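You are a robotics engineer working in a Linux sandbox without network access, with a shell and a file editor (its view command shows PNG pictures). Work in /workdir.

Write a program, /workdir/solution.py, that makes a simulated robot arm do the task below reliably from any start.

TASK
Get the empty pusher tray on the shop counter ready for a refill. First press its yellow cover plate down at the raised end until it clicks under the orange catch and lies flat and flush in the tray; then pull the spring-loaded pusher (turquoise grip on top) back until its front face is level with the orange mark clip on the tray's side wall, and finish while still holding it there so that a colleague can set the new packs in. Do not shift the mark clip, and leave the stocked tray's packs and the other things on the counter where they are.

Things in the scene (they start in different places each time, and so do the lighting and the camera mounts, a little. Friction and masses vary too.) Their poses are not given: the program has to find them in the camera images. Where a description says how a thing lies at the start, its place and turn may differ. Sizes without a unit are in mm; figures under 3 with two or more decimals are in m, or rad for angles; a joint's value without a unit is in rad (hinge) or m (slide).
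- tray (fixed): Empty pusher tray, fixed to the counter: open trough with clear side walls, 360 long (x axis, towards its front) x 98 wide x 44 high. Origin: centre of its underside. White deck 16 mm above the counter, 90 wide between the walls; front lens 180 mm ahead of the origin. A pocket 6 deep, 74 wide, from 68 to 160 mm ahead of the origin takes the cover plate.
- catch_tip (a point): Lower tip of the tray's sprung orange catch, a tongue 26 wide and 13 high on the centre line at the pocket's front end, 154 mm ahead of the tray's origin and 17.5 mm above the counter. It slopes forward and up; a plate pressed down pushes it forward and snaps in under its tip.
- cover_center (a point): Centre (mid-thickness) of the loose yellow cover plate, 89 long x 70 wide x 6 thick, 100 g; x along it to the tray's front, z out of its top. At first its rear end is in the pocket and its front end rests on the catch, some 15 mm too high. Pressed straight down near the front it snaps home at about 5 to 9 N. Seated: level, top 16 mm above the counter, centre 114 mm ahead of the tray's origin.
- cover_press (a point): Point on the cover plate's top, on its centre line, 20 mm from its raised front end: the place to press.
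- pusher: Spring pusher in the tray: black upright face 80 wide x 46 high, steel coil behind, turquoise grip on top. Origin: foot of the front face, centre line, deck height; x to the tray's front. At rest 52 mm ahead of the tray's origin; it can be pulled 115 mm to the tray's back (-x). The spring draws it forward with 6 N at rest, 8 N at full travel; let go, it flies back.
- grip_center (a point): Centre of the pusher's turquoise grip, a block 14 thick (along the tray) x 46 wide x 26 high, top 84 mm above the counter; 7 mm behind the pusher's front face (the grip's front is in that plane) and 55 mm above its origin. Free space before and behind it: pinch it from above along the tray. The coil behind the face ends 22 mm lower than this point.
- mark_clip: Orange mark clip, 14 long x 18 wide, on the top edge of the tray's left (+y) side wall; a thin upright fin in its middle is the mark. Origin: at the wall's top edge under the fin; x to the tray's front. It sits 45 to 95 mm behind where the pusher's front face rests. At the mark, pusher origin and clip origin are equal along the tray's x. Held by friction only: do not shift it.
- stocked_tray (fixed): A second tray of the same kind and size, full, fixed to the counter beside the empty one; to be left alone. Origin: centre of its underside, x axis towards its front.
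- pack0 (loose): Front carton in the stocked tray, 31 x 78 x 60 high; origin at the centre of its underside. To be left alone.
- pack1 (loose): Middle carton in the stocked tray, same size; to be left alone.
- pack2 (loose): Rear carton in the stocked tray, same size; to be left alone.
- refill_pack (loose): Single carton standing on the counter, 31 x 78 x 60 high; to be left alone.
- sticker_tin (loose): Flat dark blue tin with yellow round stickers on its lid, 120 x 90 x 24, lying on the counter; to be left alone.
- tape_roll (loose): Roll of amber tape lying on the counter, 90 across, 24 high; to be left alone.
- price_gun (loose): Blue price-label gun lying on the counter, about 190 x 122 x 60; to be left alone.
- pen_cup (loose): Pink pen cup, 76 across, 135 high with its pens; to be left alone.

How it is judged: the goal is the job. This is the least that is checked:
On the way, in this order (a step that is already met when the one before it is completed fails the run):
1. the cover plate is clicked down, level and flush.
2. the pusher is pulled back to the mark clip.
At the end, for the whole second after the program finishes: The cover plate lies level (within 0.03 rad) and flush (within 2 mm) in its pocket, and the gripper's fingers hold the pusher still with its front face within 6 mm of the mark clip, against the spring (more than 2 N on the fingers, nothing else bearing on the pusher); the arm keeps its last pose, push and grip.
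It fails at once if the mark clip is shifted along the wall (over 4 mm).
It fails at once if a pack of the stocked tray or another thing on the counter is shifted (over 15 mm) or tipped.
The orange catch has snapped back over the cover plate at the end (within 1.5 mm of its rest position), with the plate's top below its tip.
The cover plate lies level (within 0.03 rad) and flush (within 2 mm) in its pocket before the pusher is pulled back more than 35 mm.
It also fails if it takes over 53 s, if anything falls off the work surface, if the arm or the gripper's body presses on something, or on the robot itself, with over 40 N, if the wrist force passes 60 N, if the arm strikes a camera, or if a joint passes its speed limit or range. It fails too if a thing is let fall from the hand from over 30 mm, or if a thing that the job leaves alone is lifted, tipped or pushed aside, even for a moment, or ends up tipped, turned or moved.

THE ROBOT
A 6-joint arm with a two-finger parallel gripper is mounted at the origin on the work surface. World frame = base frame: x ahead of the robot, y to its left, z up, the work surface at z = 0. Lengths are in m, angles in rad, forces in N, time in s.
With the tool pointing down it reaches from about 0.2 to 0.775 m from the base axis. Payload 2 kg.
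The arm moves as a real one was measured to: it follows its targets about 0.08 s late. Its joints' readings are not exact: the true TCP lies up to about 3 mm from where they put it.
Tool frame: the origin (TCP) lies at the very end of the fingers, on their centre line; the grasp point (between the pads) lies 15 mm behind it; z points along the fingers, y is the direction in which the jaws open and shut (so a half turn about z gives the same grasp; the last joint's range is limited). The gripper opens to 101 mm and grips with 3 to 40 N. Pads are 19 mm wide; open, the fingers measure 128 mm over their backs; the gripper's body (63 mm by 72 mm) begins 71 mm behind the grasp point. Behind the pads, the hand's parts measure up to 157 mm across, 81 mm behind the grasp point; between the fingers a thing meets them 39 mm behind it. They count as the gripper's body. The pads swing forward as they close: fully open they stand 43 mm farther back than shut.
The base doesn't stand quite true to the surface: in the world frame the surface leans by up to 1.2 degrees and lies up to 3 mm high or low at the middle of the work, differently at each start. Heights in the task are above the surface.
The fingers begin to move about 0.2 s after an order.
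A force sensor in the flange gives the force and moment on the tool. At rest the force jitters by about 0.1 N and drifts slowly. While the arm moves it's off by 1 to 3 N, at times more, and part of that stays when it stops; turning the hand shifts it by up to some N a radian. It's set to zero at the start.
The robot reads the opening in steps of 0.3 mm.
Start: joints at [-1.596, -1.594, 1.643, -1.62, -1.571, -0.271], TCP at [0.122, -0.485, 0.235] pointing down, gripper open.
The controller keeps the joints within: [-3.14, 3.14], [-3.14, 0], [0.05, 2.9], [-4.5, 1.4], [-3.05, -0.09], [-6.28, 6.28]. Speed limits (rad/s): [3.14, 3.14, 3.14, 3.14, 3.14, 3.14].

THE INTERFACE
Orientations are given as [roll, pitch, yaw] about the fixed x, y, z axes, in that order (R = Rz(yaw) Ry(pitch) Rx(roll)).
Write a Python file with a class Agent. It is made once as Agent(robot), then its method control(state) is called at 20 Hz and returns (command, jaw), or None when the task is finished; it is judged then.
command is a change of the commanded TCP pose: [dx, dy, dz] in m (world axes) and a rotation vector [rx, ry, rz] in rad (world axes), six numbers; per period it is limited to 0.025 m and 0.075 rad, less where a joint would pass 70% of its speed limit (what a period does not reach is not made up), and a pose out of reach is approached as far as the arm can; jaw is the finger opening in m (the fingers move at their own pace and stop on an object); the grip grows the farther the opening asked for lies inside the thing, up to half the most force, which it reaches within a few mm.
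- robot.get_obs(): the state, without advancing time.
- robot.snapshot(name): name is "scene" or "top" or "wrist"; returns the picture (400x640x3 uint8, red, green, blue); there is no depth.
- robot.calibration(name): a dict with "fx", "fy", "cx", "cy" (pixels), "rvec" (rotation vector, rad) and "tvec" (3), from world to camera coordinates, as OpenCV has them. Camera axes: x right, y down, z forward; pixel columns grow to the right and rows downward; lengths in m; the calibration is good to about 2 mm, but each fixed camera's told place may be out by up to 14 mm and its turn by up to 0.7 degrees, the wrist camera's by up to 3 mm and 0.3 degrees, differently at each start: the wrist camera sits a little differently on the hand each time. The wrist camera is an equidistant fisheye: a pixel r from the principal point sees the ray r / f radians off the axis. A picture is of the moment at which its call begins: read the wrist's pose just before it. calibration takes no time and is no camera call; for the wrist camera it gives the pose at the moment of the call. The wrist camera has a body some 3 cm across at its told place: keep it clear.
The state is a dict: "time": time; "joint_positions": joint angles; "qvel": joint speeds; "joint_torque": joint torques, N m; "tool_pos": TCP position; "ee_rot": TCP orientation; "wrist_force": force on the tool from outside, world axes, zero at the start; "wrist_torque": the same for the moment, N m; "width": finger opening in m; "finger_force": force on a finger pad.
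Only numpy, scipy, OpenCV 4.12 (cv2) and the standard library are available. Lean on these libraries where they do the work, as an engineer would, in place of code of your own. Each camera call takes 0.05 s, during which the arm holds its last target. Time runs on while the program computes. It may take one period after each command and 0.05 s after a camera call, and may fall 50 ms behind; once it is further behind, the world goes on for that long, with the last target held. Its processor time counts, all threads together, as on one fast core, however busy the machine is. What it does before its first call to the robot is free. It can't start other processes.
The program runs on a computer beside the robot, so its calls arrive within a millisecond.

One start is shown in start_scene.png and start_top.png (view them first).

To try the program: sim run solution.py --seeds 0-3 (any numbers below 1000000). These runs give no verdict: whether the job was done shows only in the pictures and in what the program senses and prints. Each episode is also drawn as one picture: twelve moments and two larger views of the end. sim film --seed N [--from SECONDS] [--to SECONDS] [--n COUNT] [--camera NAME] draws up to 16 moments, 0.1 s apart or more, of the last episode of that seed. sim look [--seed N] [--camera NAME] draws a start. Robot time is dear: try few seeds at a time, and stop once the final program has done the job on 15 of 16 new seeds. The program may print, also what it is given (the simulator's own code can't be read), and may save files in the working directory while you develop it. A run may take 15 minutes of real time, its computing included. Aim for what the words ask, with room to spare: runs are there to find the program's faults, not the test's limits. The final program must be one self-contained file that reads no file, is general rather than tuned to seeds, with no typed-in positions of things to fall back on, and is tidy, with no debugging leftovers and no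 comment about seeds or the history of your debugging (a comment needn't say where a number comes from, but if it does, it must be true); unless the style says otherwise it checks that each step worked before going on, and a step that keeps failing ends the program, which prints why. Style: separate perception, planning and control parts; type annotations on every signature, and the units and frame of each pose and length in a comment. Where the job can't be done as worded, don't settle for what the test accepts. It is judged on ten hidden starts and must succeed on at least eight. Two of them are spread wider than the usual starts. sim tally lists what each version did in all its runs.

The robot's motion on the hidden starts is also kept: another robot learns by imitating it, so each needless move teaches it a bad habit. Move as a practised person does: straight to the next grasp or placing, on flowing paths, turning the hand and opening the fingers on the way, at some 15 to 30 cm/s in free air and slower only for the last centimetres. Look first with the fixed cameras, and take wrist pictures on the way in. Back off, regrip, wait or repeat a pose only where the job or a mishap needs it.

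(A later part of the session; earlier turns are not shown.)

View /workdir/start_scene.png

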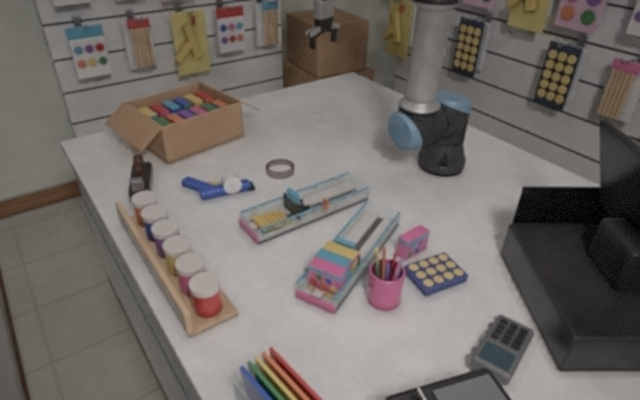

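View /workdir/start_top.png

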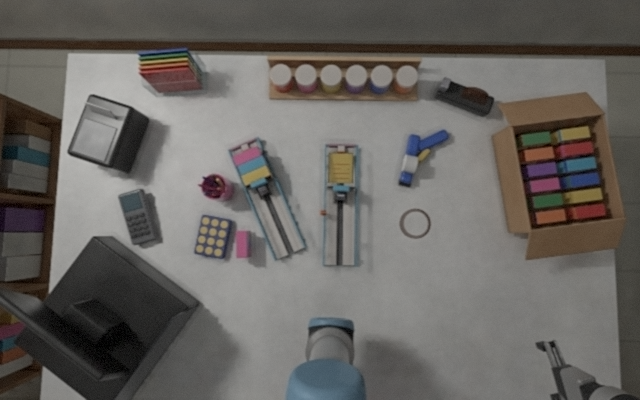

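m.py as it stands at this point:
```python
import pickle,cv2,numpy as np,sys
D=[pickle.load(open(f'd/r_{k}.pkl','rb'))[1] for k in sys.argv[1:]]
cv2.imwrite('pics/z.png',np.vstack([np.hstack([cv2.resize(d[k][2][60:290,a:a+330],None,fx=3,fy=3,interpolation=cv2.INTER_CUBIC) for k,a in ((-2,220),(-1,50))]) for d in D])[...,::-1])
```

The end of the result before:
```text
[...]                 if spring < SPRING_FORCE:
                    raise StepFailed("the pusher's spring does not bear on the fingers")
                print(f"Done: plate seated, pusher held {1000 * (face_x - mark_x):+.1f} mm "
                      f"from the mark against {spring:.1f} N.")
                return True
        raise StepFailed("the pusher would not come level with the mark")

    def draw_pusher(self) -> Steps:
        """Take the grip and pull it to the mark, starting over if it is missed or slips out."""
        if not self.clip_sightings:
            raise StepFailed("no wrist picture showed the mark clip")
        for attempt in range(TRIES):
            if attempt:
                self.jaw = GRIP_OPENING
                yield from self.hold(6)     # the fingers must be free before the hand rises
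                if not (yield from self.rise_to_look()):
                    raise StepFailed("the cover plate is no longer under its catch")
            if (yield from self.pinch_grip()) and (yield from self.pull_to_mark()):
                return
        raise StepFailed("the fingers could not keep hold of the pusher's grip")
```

```bash
cd /workdir; cat > ends.py <<'E'
import cv2,glob,sys,numpy as np
a=int(sys.argv[1]);T=[]
for s in range(a,a+8):
    im=cv2.imread(glob.glob(f'pics/film_*_{s}.png')[-1])
    T.append(np.hstack([cv2.resize(im[825:1005,40:380],None,fx=2,fy=2,interpolation=cv2.INTER_CUBIC),im[740:1100,730:1040]]))
cv2.imwrite('pics/z.png',np.vstack([np.hstack(T[i:i+2]) for i in range(0,8,2)]))
E
sim run solution.py --seeds 1000-1007 | grep -v -e drawn -e printed | sed 's/(forces.*limit)//'; python3 ends.py 1000
```

View /workdir/pics/z.png

```text
seed 1000: ran (9.15 s)
  peaks : {'wrist_N': 18.13, 'joint_speed': 0.26}
    Done: plate seated, pusher held +1.1 mm from the mark against 7.2 N.
seed 1001: ran (9.25 s)
  peaks : {'wrist_N': 13.72, 'joint_speed': 0.22}
    Done: plate seated, pusher held -0.8 mm from the mark against 7.5 N.
seed 1002: ran (8.9 s)
  peaks : {'wrist_N': 17.97, 'joint_speed': 0.24}
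    Done: plate seated, pusher held -2.0 mm from the mark against 7.4 N.
seed 1003: ran (9.6 s)
  peaks : {'wrist_N': 14.15, 'joint_speed': 0.25}
    Done: plate seated, pusher held +0.3 mm from the mark against 7.0 N.
seed 1004: ran (9.7 s)
  peaks : {'wrist_N': 13.47, 'joint_speed': 0.25}
    Done: plate seated, pusher held -0.3 mm from the mark against 7.7 N.
seed 1005: ran (9.5 s)
  peaks : {'wrist_N': 15.66, 'joint_speed': 0.27}
    Done: plate seated, pusher held -1.2 mm from the mark against 7.6 N.
seed 1006: ran (8.95 s)
  peaks : {'wrist_N': 17.06, 'joint_speed': 0.26}
    Done: plate seated, pusher held -0.3 mm from the mark against 7.6 N.
seed 1007: ran (8.4 s)
  peaks : {'wrist_N': 20.0, 'joint_speed': 0.28}
    Done: plate seated, pusher held -0.1 mm from the mark against 7.1 N.
8 run
```

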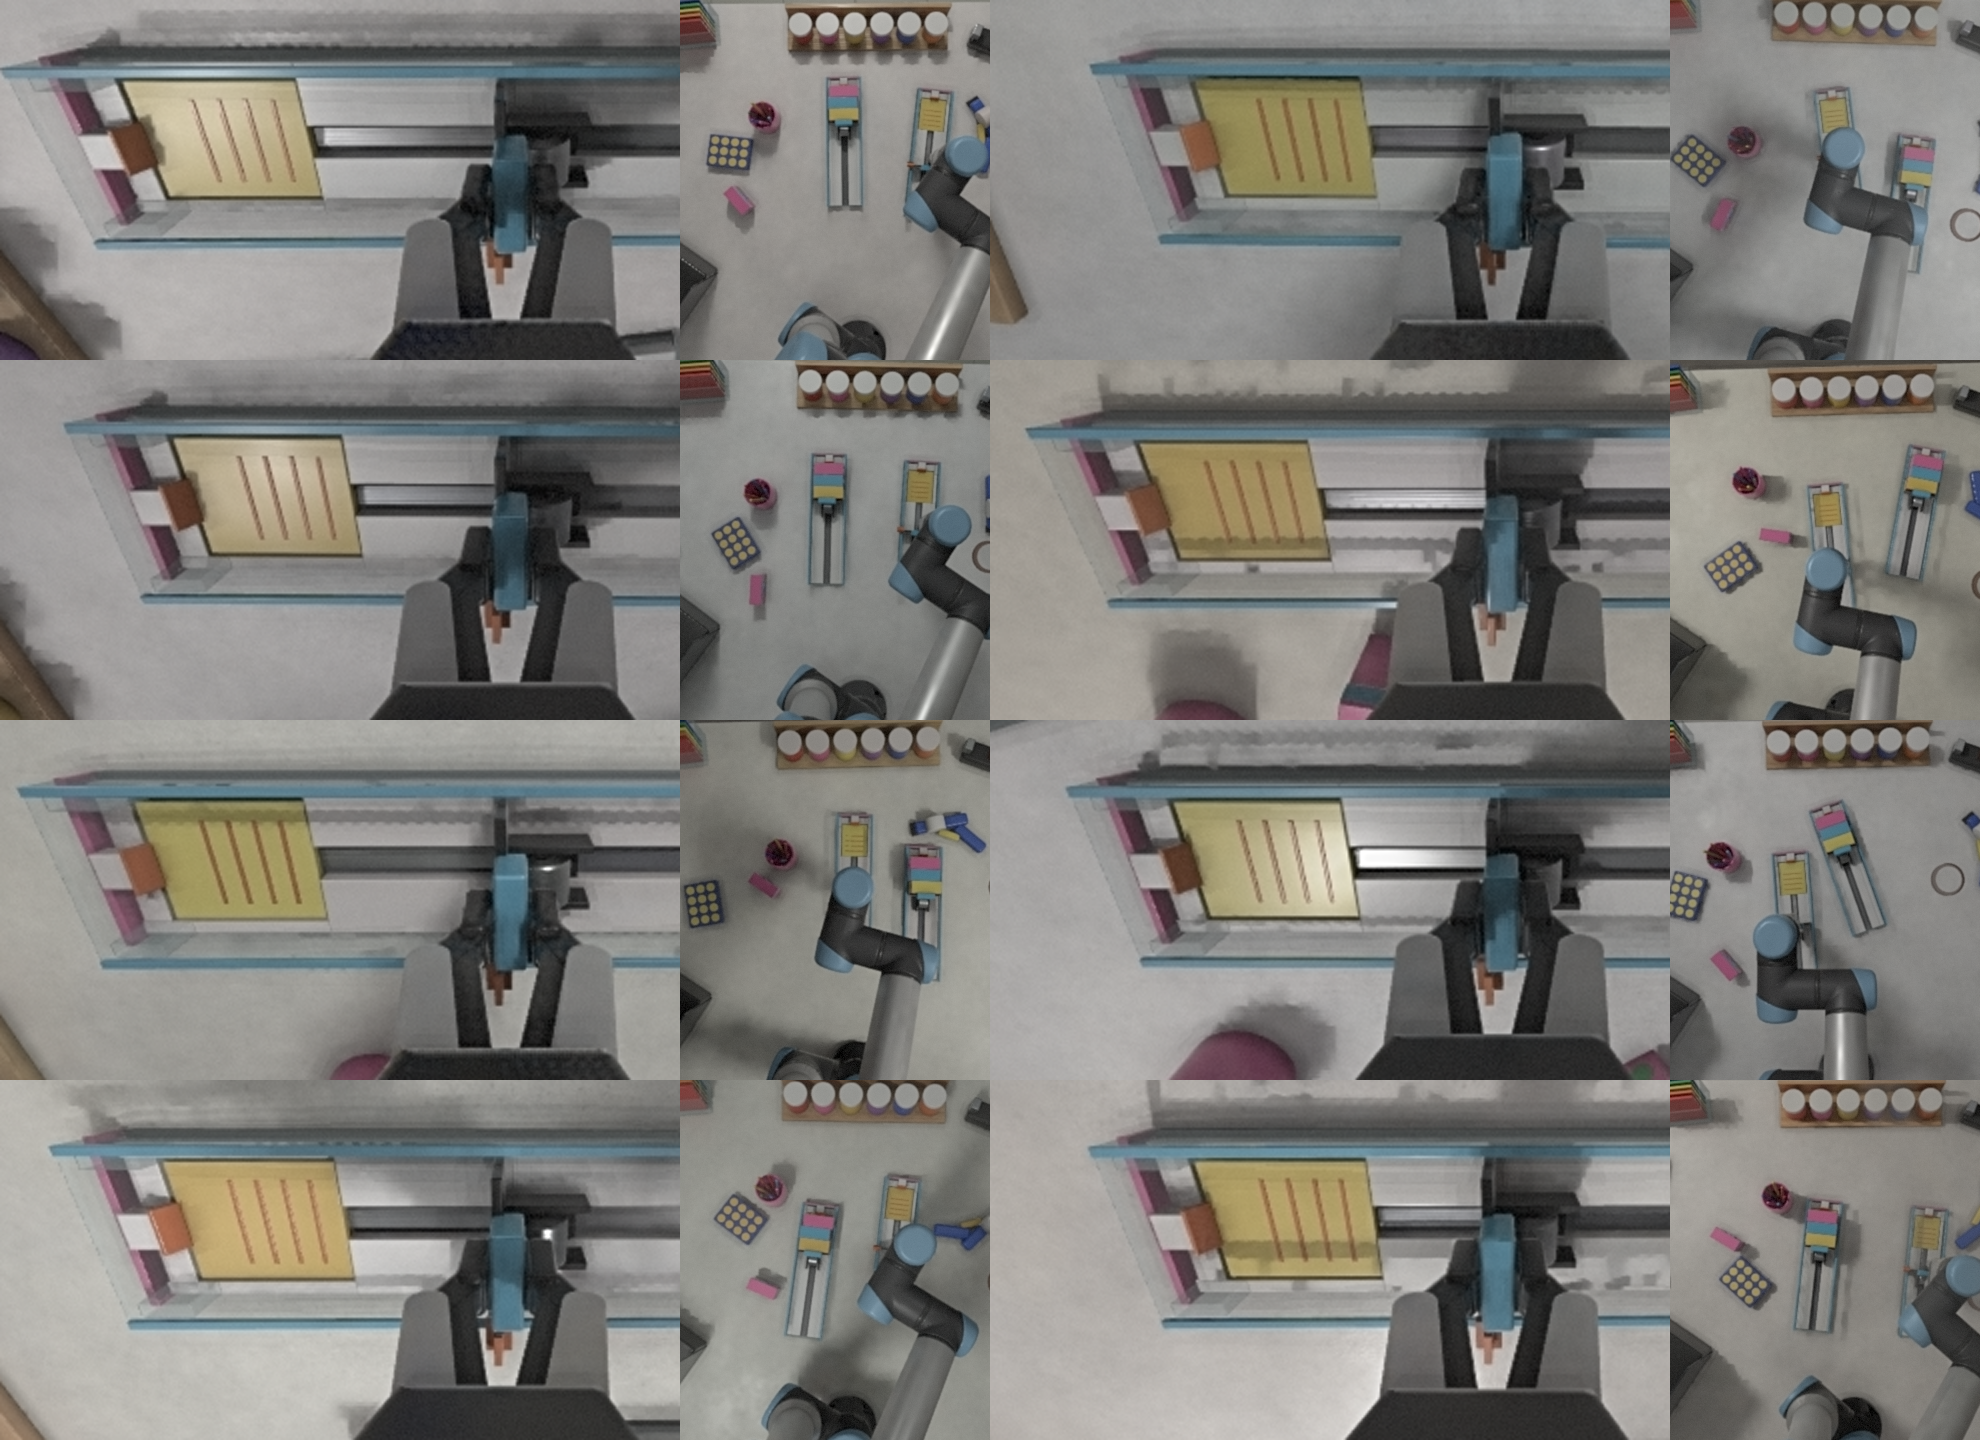

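```bash
cd /workdir; sim run solution.py --seeds 1008-1015 | grep -v -e drawn -e printed | sed 's/(forces.*limit)//'; python3 ends.py 1008; sim tally
```

View /workdir/pics/z.png

```text
seed 1008: ran (9.65 s)
  peaks : {'wrist_N': 17.1, 'joint_speed': 0.21}
    Done: plate seated, pusher held +0.5 mm from the mark against 7.5 N.
seed 1009: ran (9.6 s)
  peaks : {'wrist_N': 11.88, 'joint_speed': 0.29}
    Done: plate seated, pusher held -0.3 mm from the mark against 7.1 N.
seed 1010: ran (8.9 s)
  peaks : {'wrist_N': 18.31, 'joint_speed': 0.2}
    Done: plate seated, pusher held -1.1 mm from the mark against 8.1 N.
seed 1011: ran (8.65 s)
  peaks : {'wrist_N': 14.68, 'joint_speed': 0.29}
    Done: plate seated, pusher held -0.0 mm from the mark against 7.8 N.
seed 1012: ran (9.8 s)
  peaks : {'wrist_N': 15.55, 'joint_speed': 0.22}
    Done: plate seated, pusher held +0.6 mm from the mark against 8.2 N.
seed 1013: ran (9.9 s)
  peaks : {'wrist_N': 16.86, 'joint_speed': 0.3}
    Done: plate seated, pusher held -0.9 mm from the mark against 8.1 N.
seed 1014: ran (8.9 s)
  peaks : {'wrist_N': 11.78, 'joint_speed': 0.2}
    Done: plate seated, pusher held -0.9 mm from the mark against 7.8 N.
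seed 1015: ran (9.45 s)
  peaks : {'wrist_N': 14.83, 'joint_speed': 0.28}
    Done: plate seated, pusher held -0.0 mm from the mark against 8.0 N.
8 run
version 1, grab.py: 12 runs, on seeds 0-11; peak wrist force 0 N, highest fall 0 mm, largest shift of a thing to be left alone 0 mm
version 2, probe.py: 3 runs, on seeds 0-2; peak wrist force 0 N, highest fall 0 mm, largest shift of a thing to be left alone 0 mm
version 3, probe.py: 3 runs, on seeds 0-2; peak wrist force 1 N, highest fall 0 mm, largest shift of a thing to be left alone 0 mm
version 4, dev.py: 2 runs, on seeds 0-1; peak wrist force 20 N, highest fall 0 mm, largest shift of a thing to be left alone 0 mm
version 5, dev.py: 6 runs, on seeds 2-7; peak wrist force 32 N, highest fall 0 mm, largest shift of a thing to be left alone 0 mm
version 6, fault.py: 2 runs, on seeds 4; peak wrist force 22 N, highest fall 0 mm, largest shift of a thing to be left alone 0 mm
version 7, fault.py: 1 runs, on seeds 4; peak wrist force 41 N, highest fall 0 mm, largest shift of a thing to be left alone 0 mm
version 8, fault.py: 1 runs, on seeds 4; peak wrist force 22 N, highest fall 0 mm, largest shift of a thing to be left alone 0 mm
version 9, solution.py as it stands: 16 runs, on seeds 1000-1015; peak wrist force 20 N, highest fall 0 mm, largest shift of a thing to be left alone 0 mm
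```

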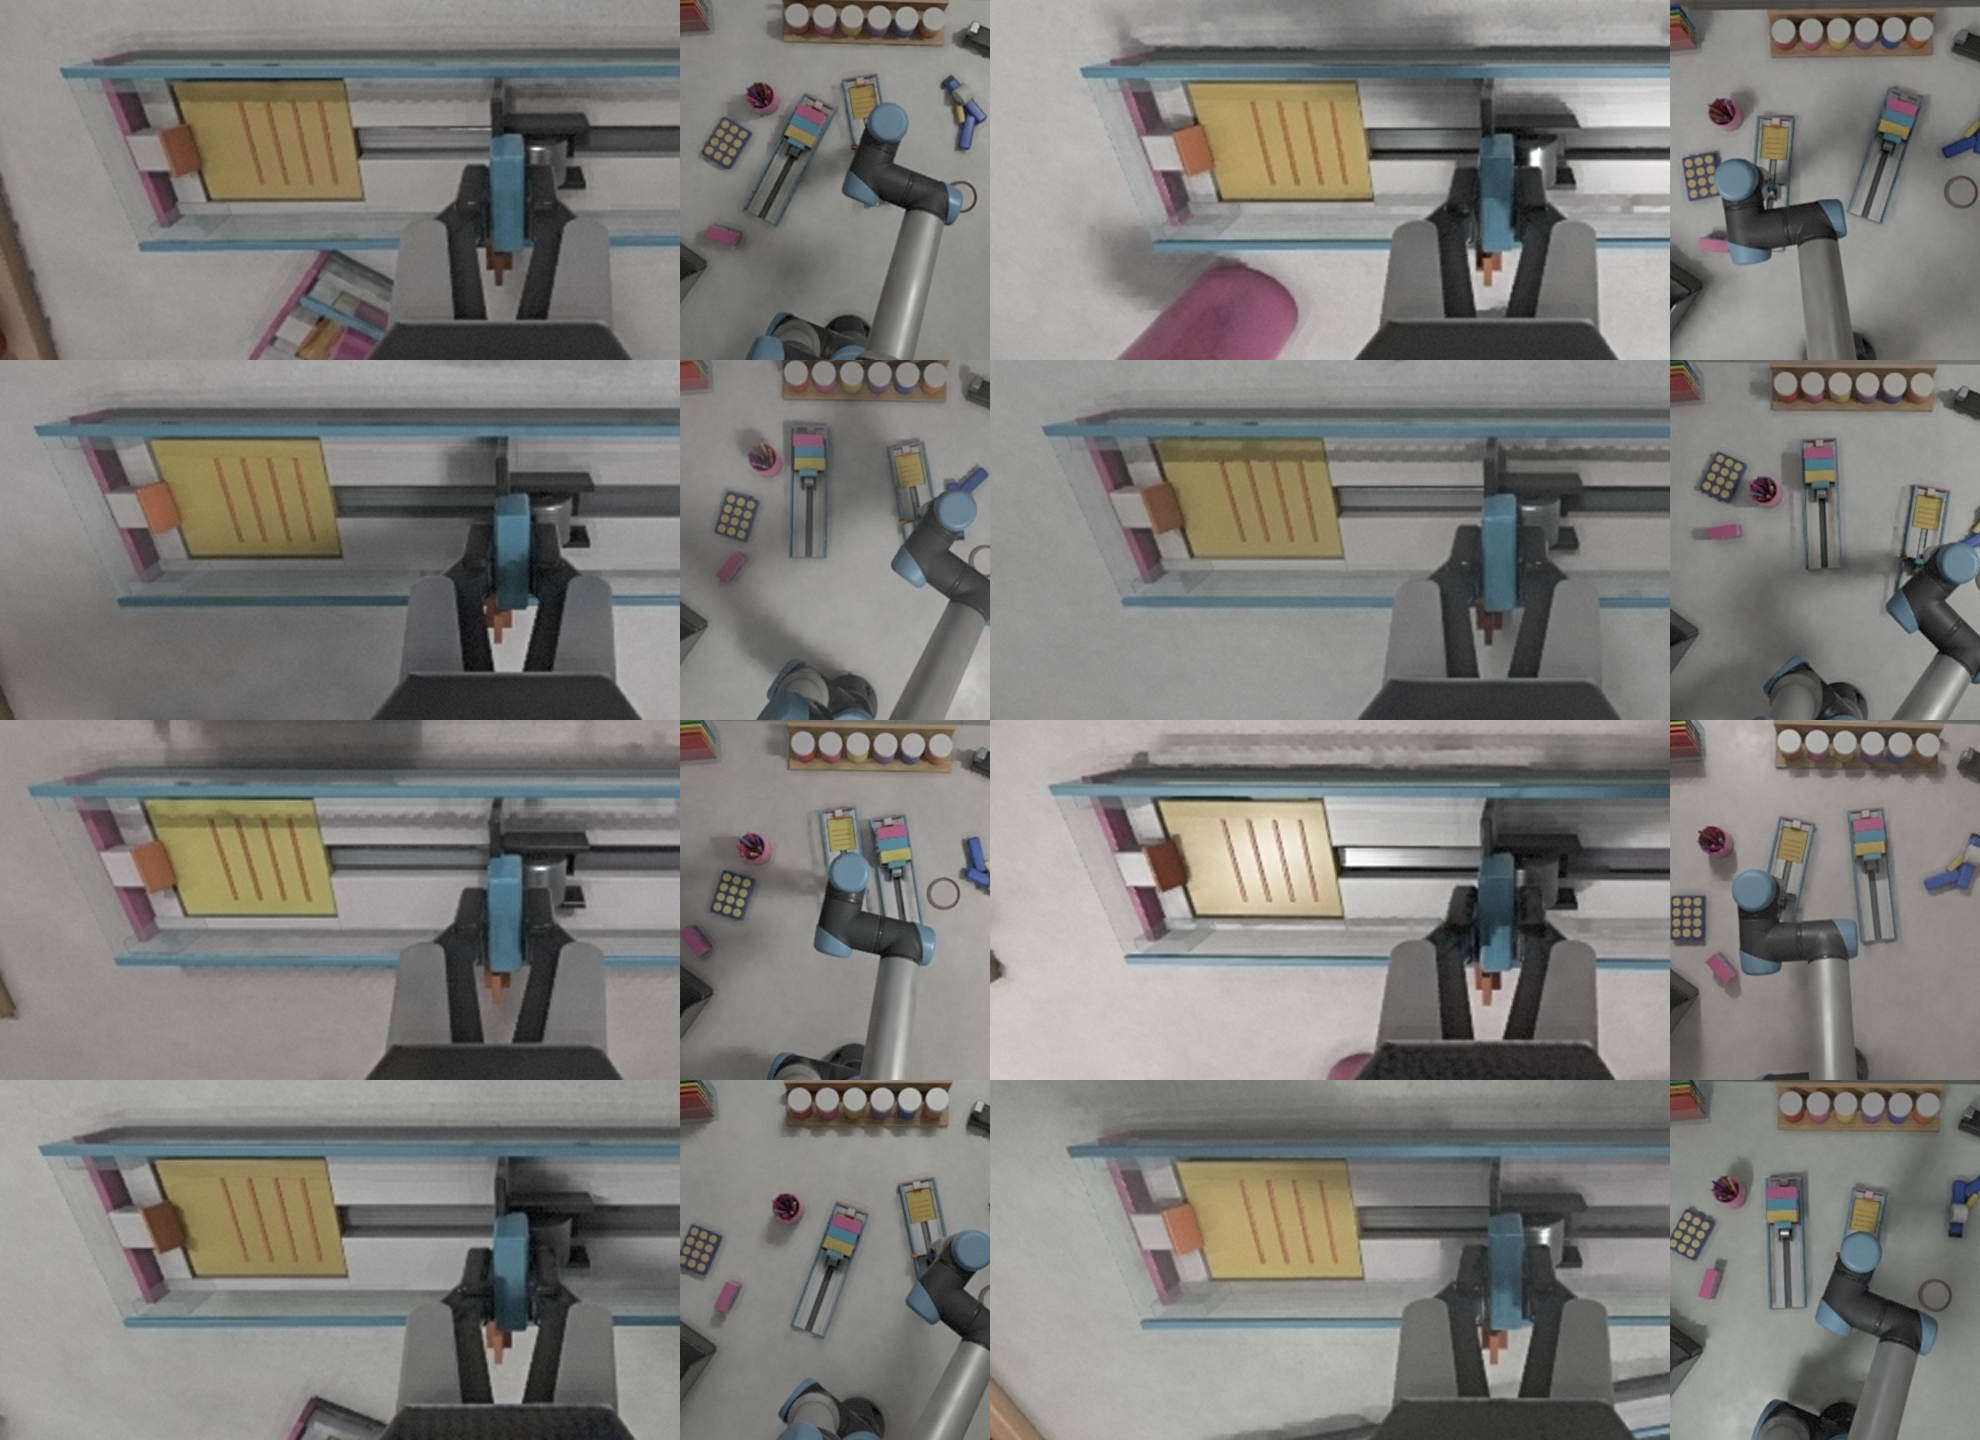

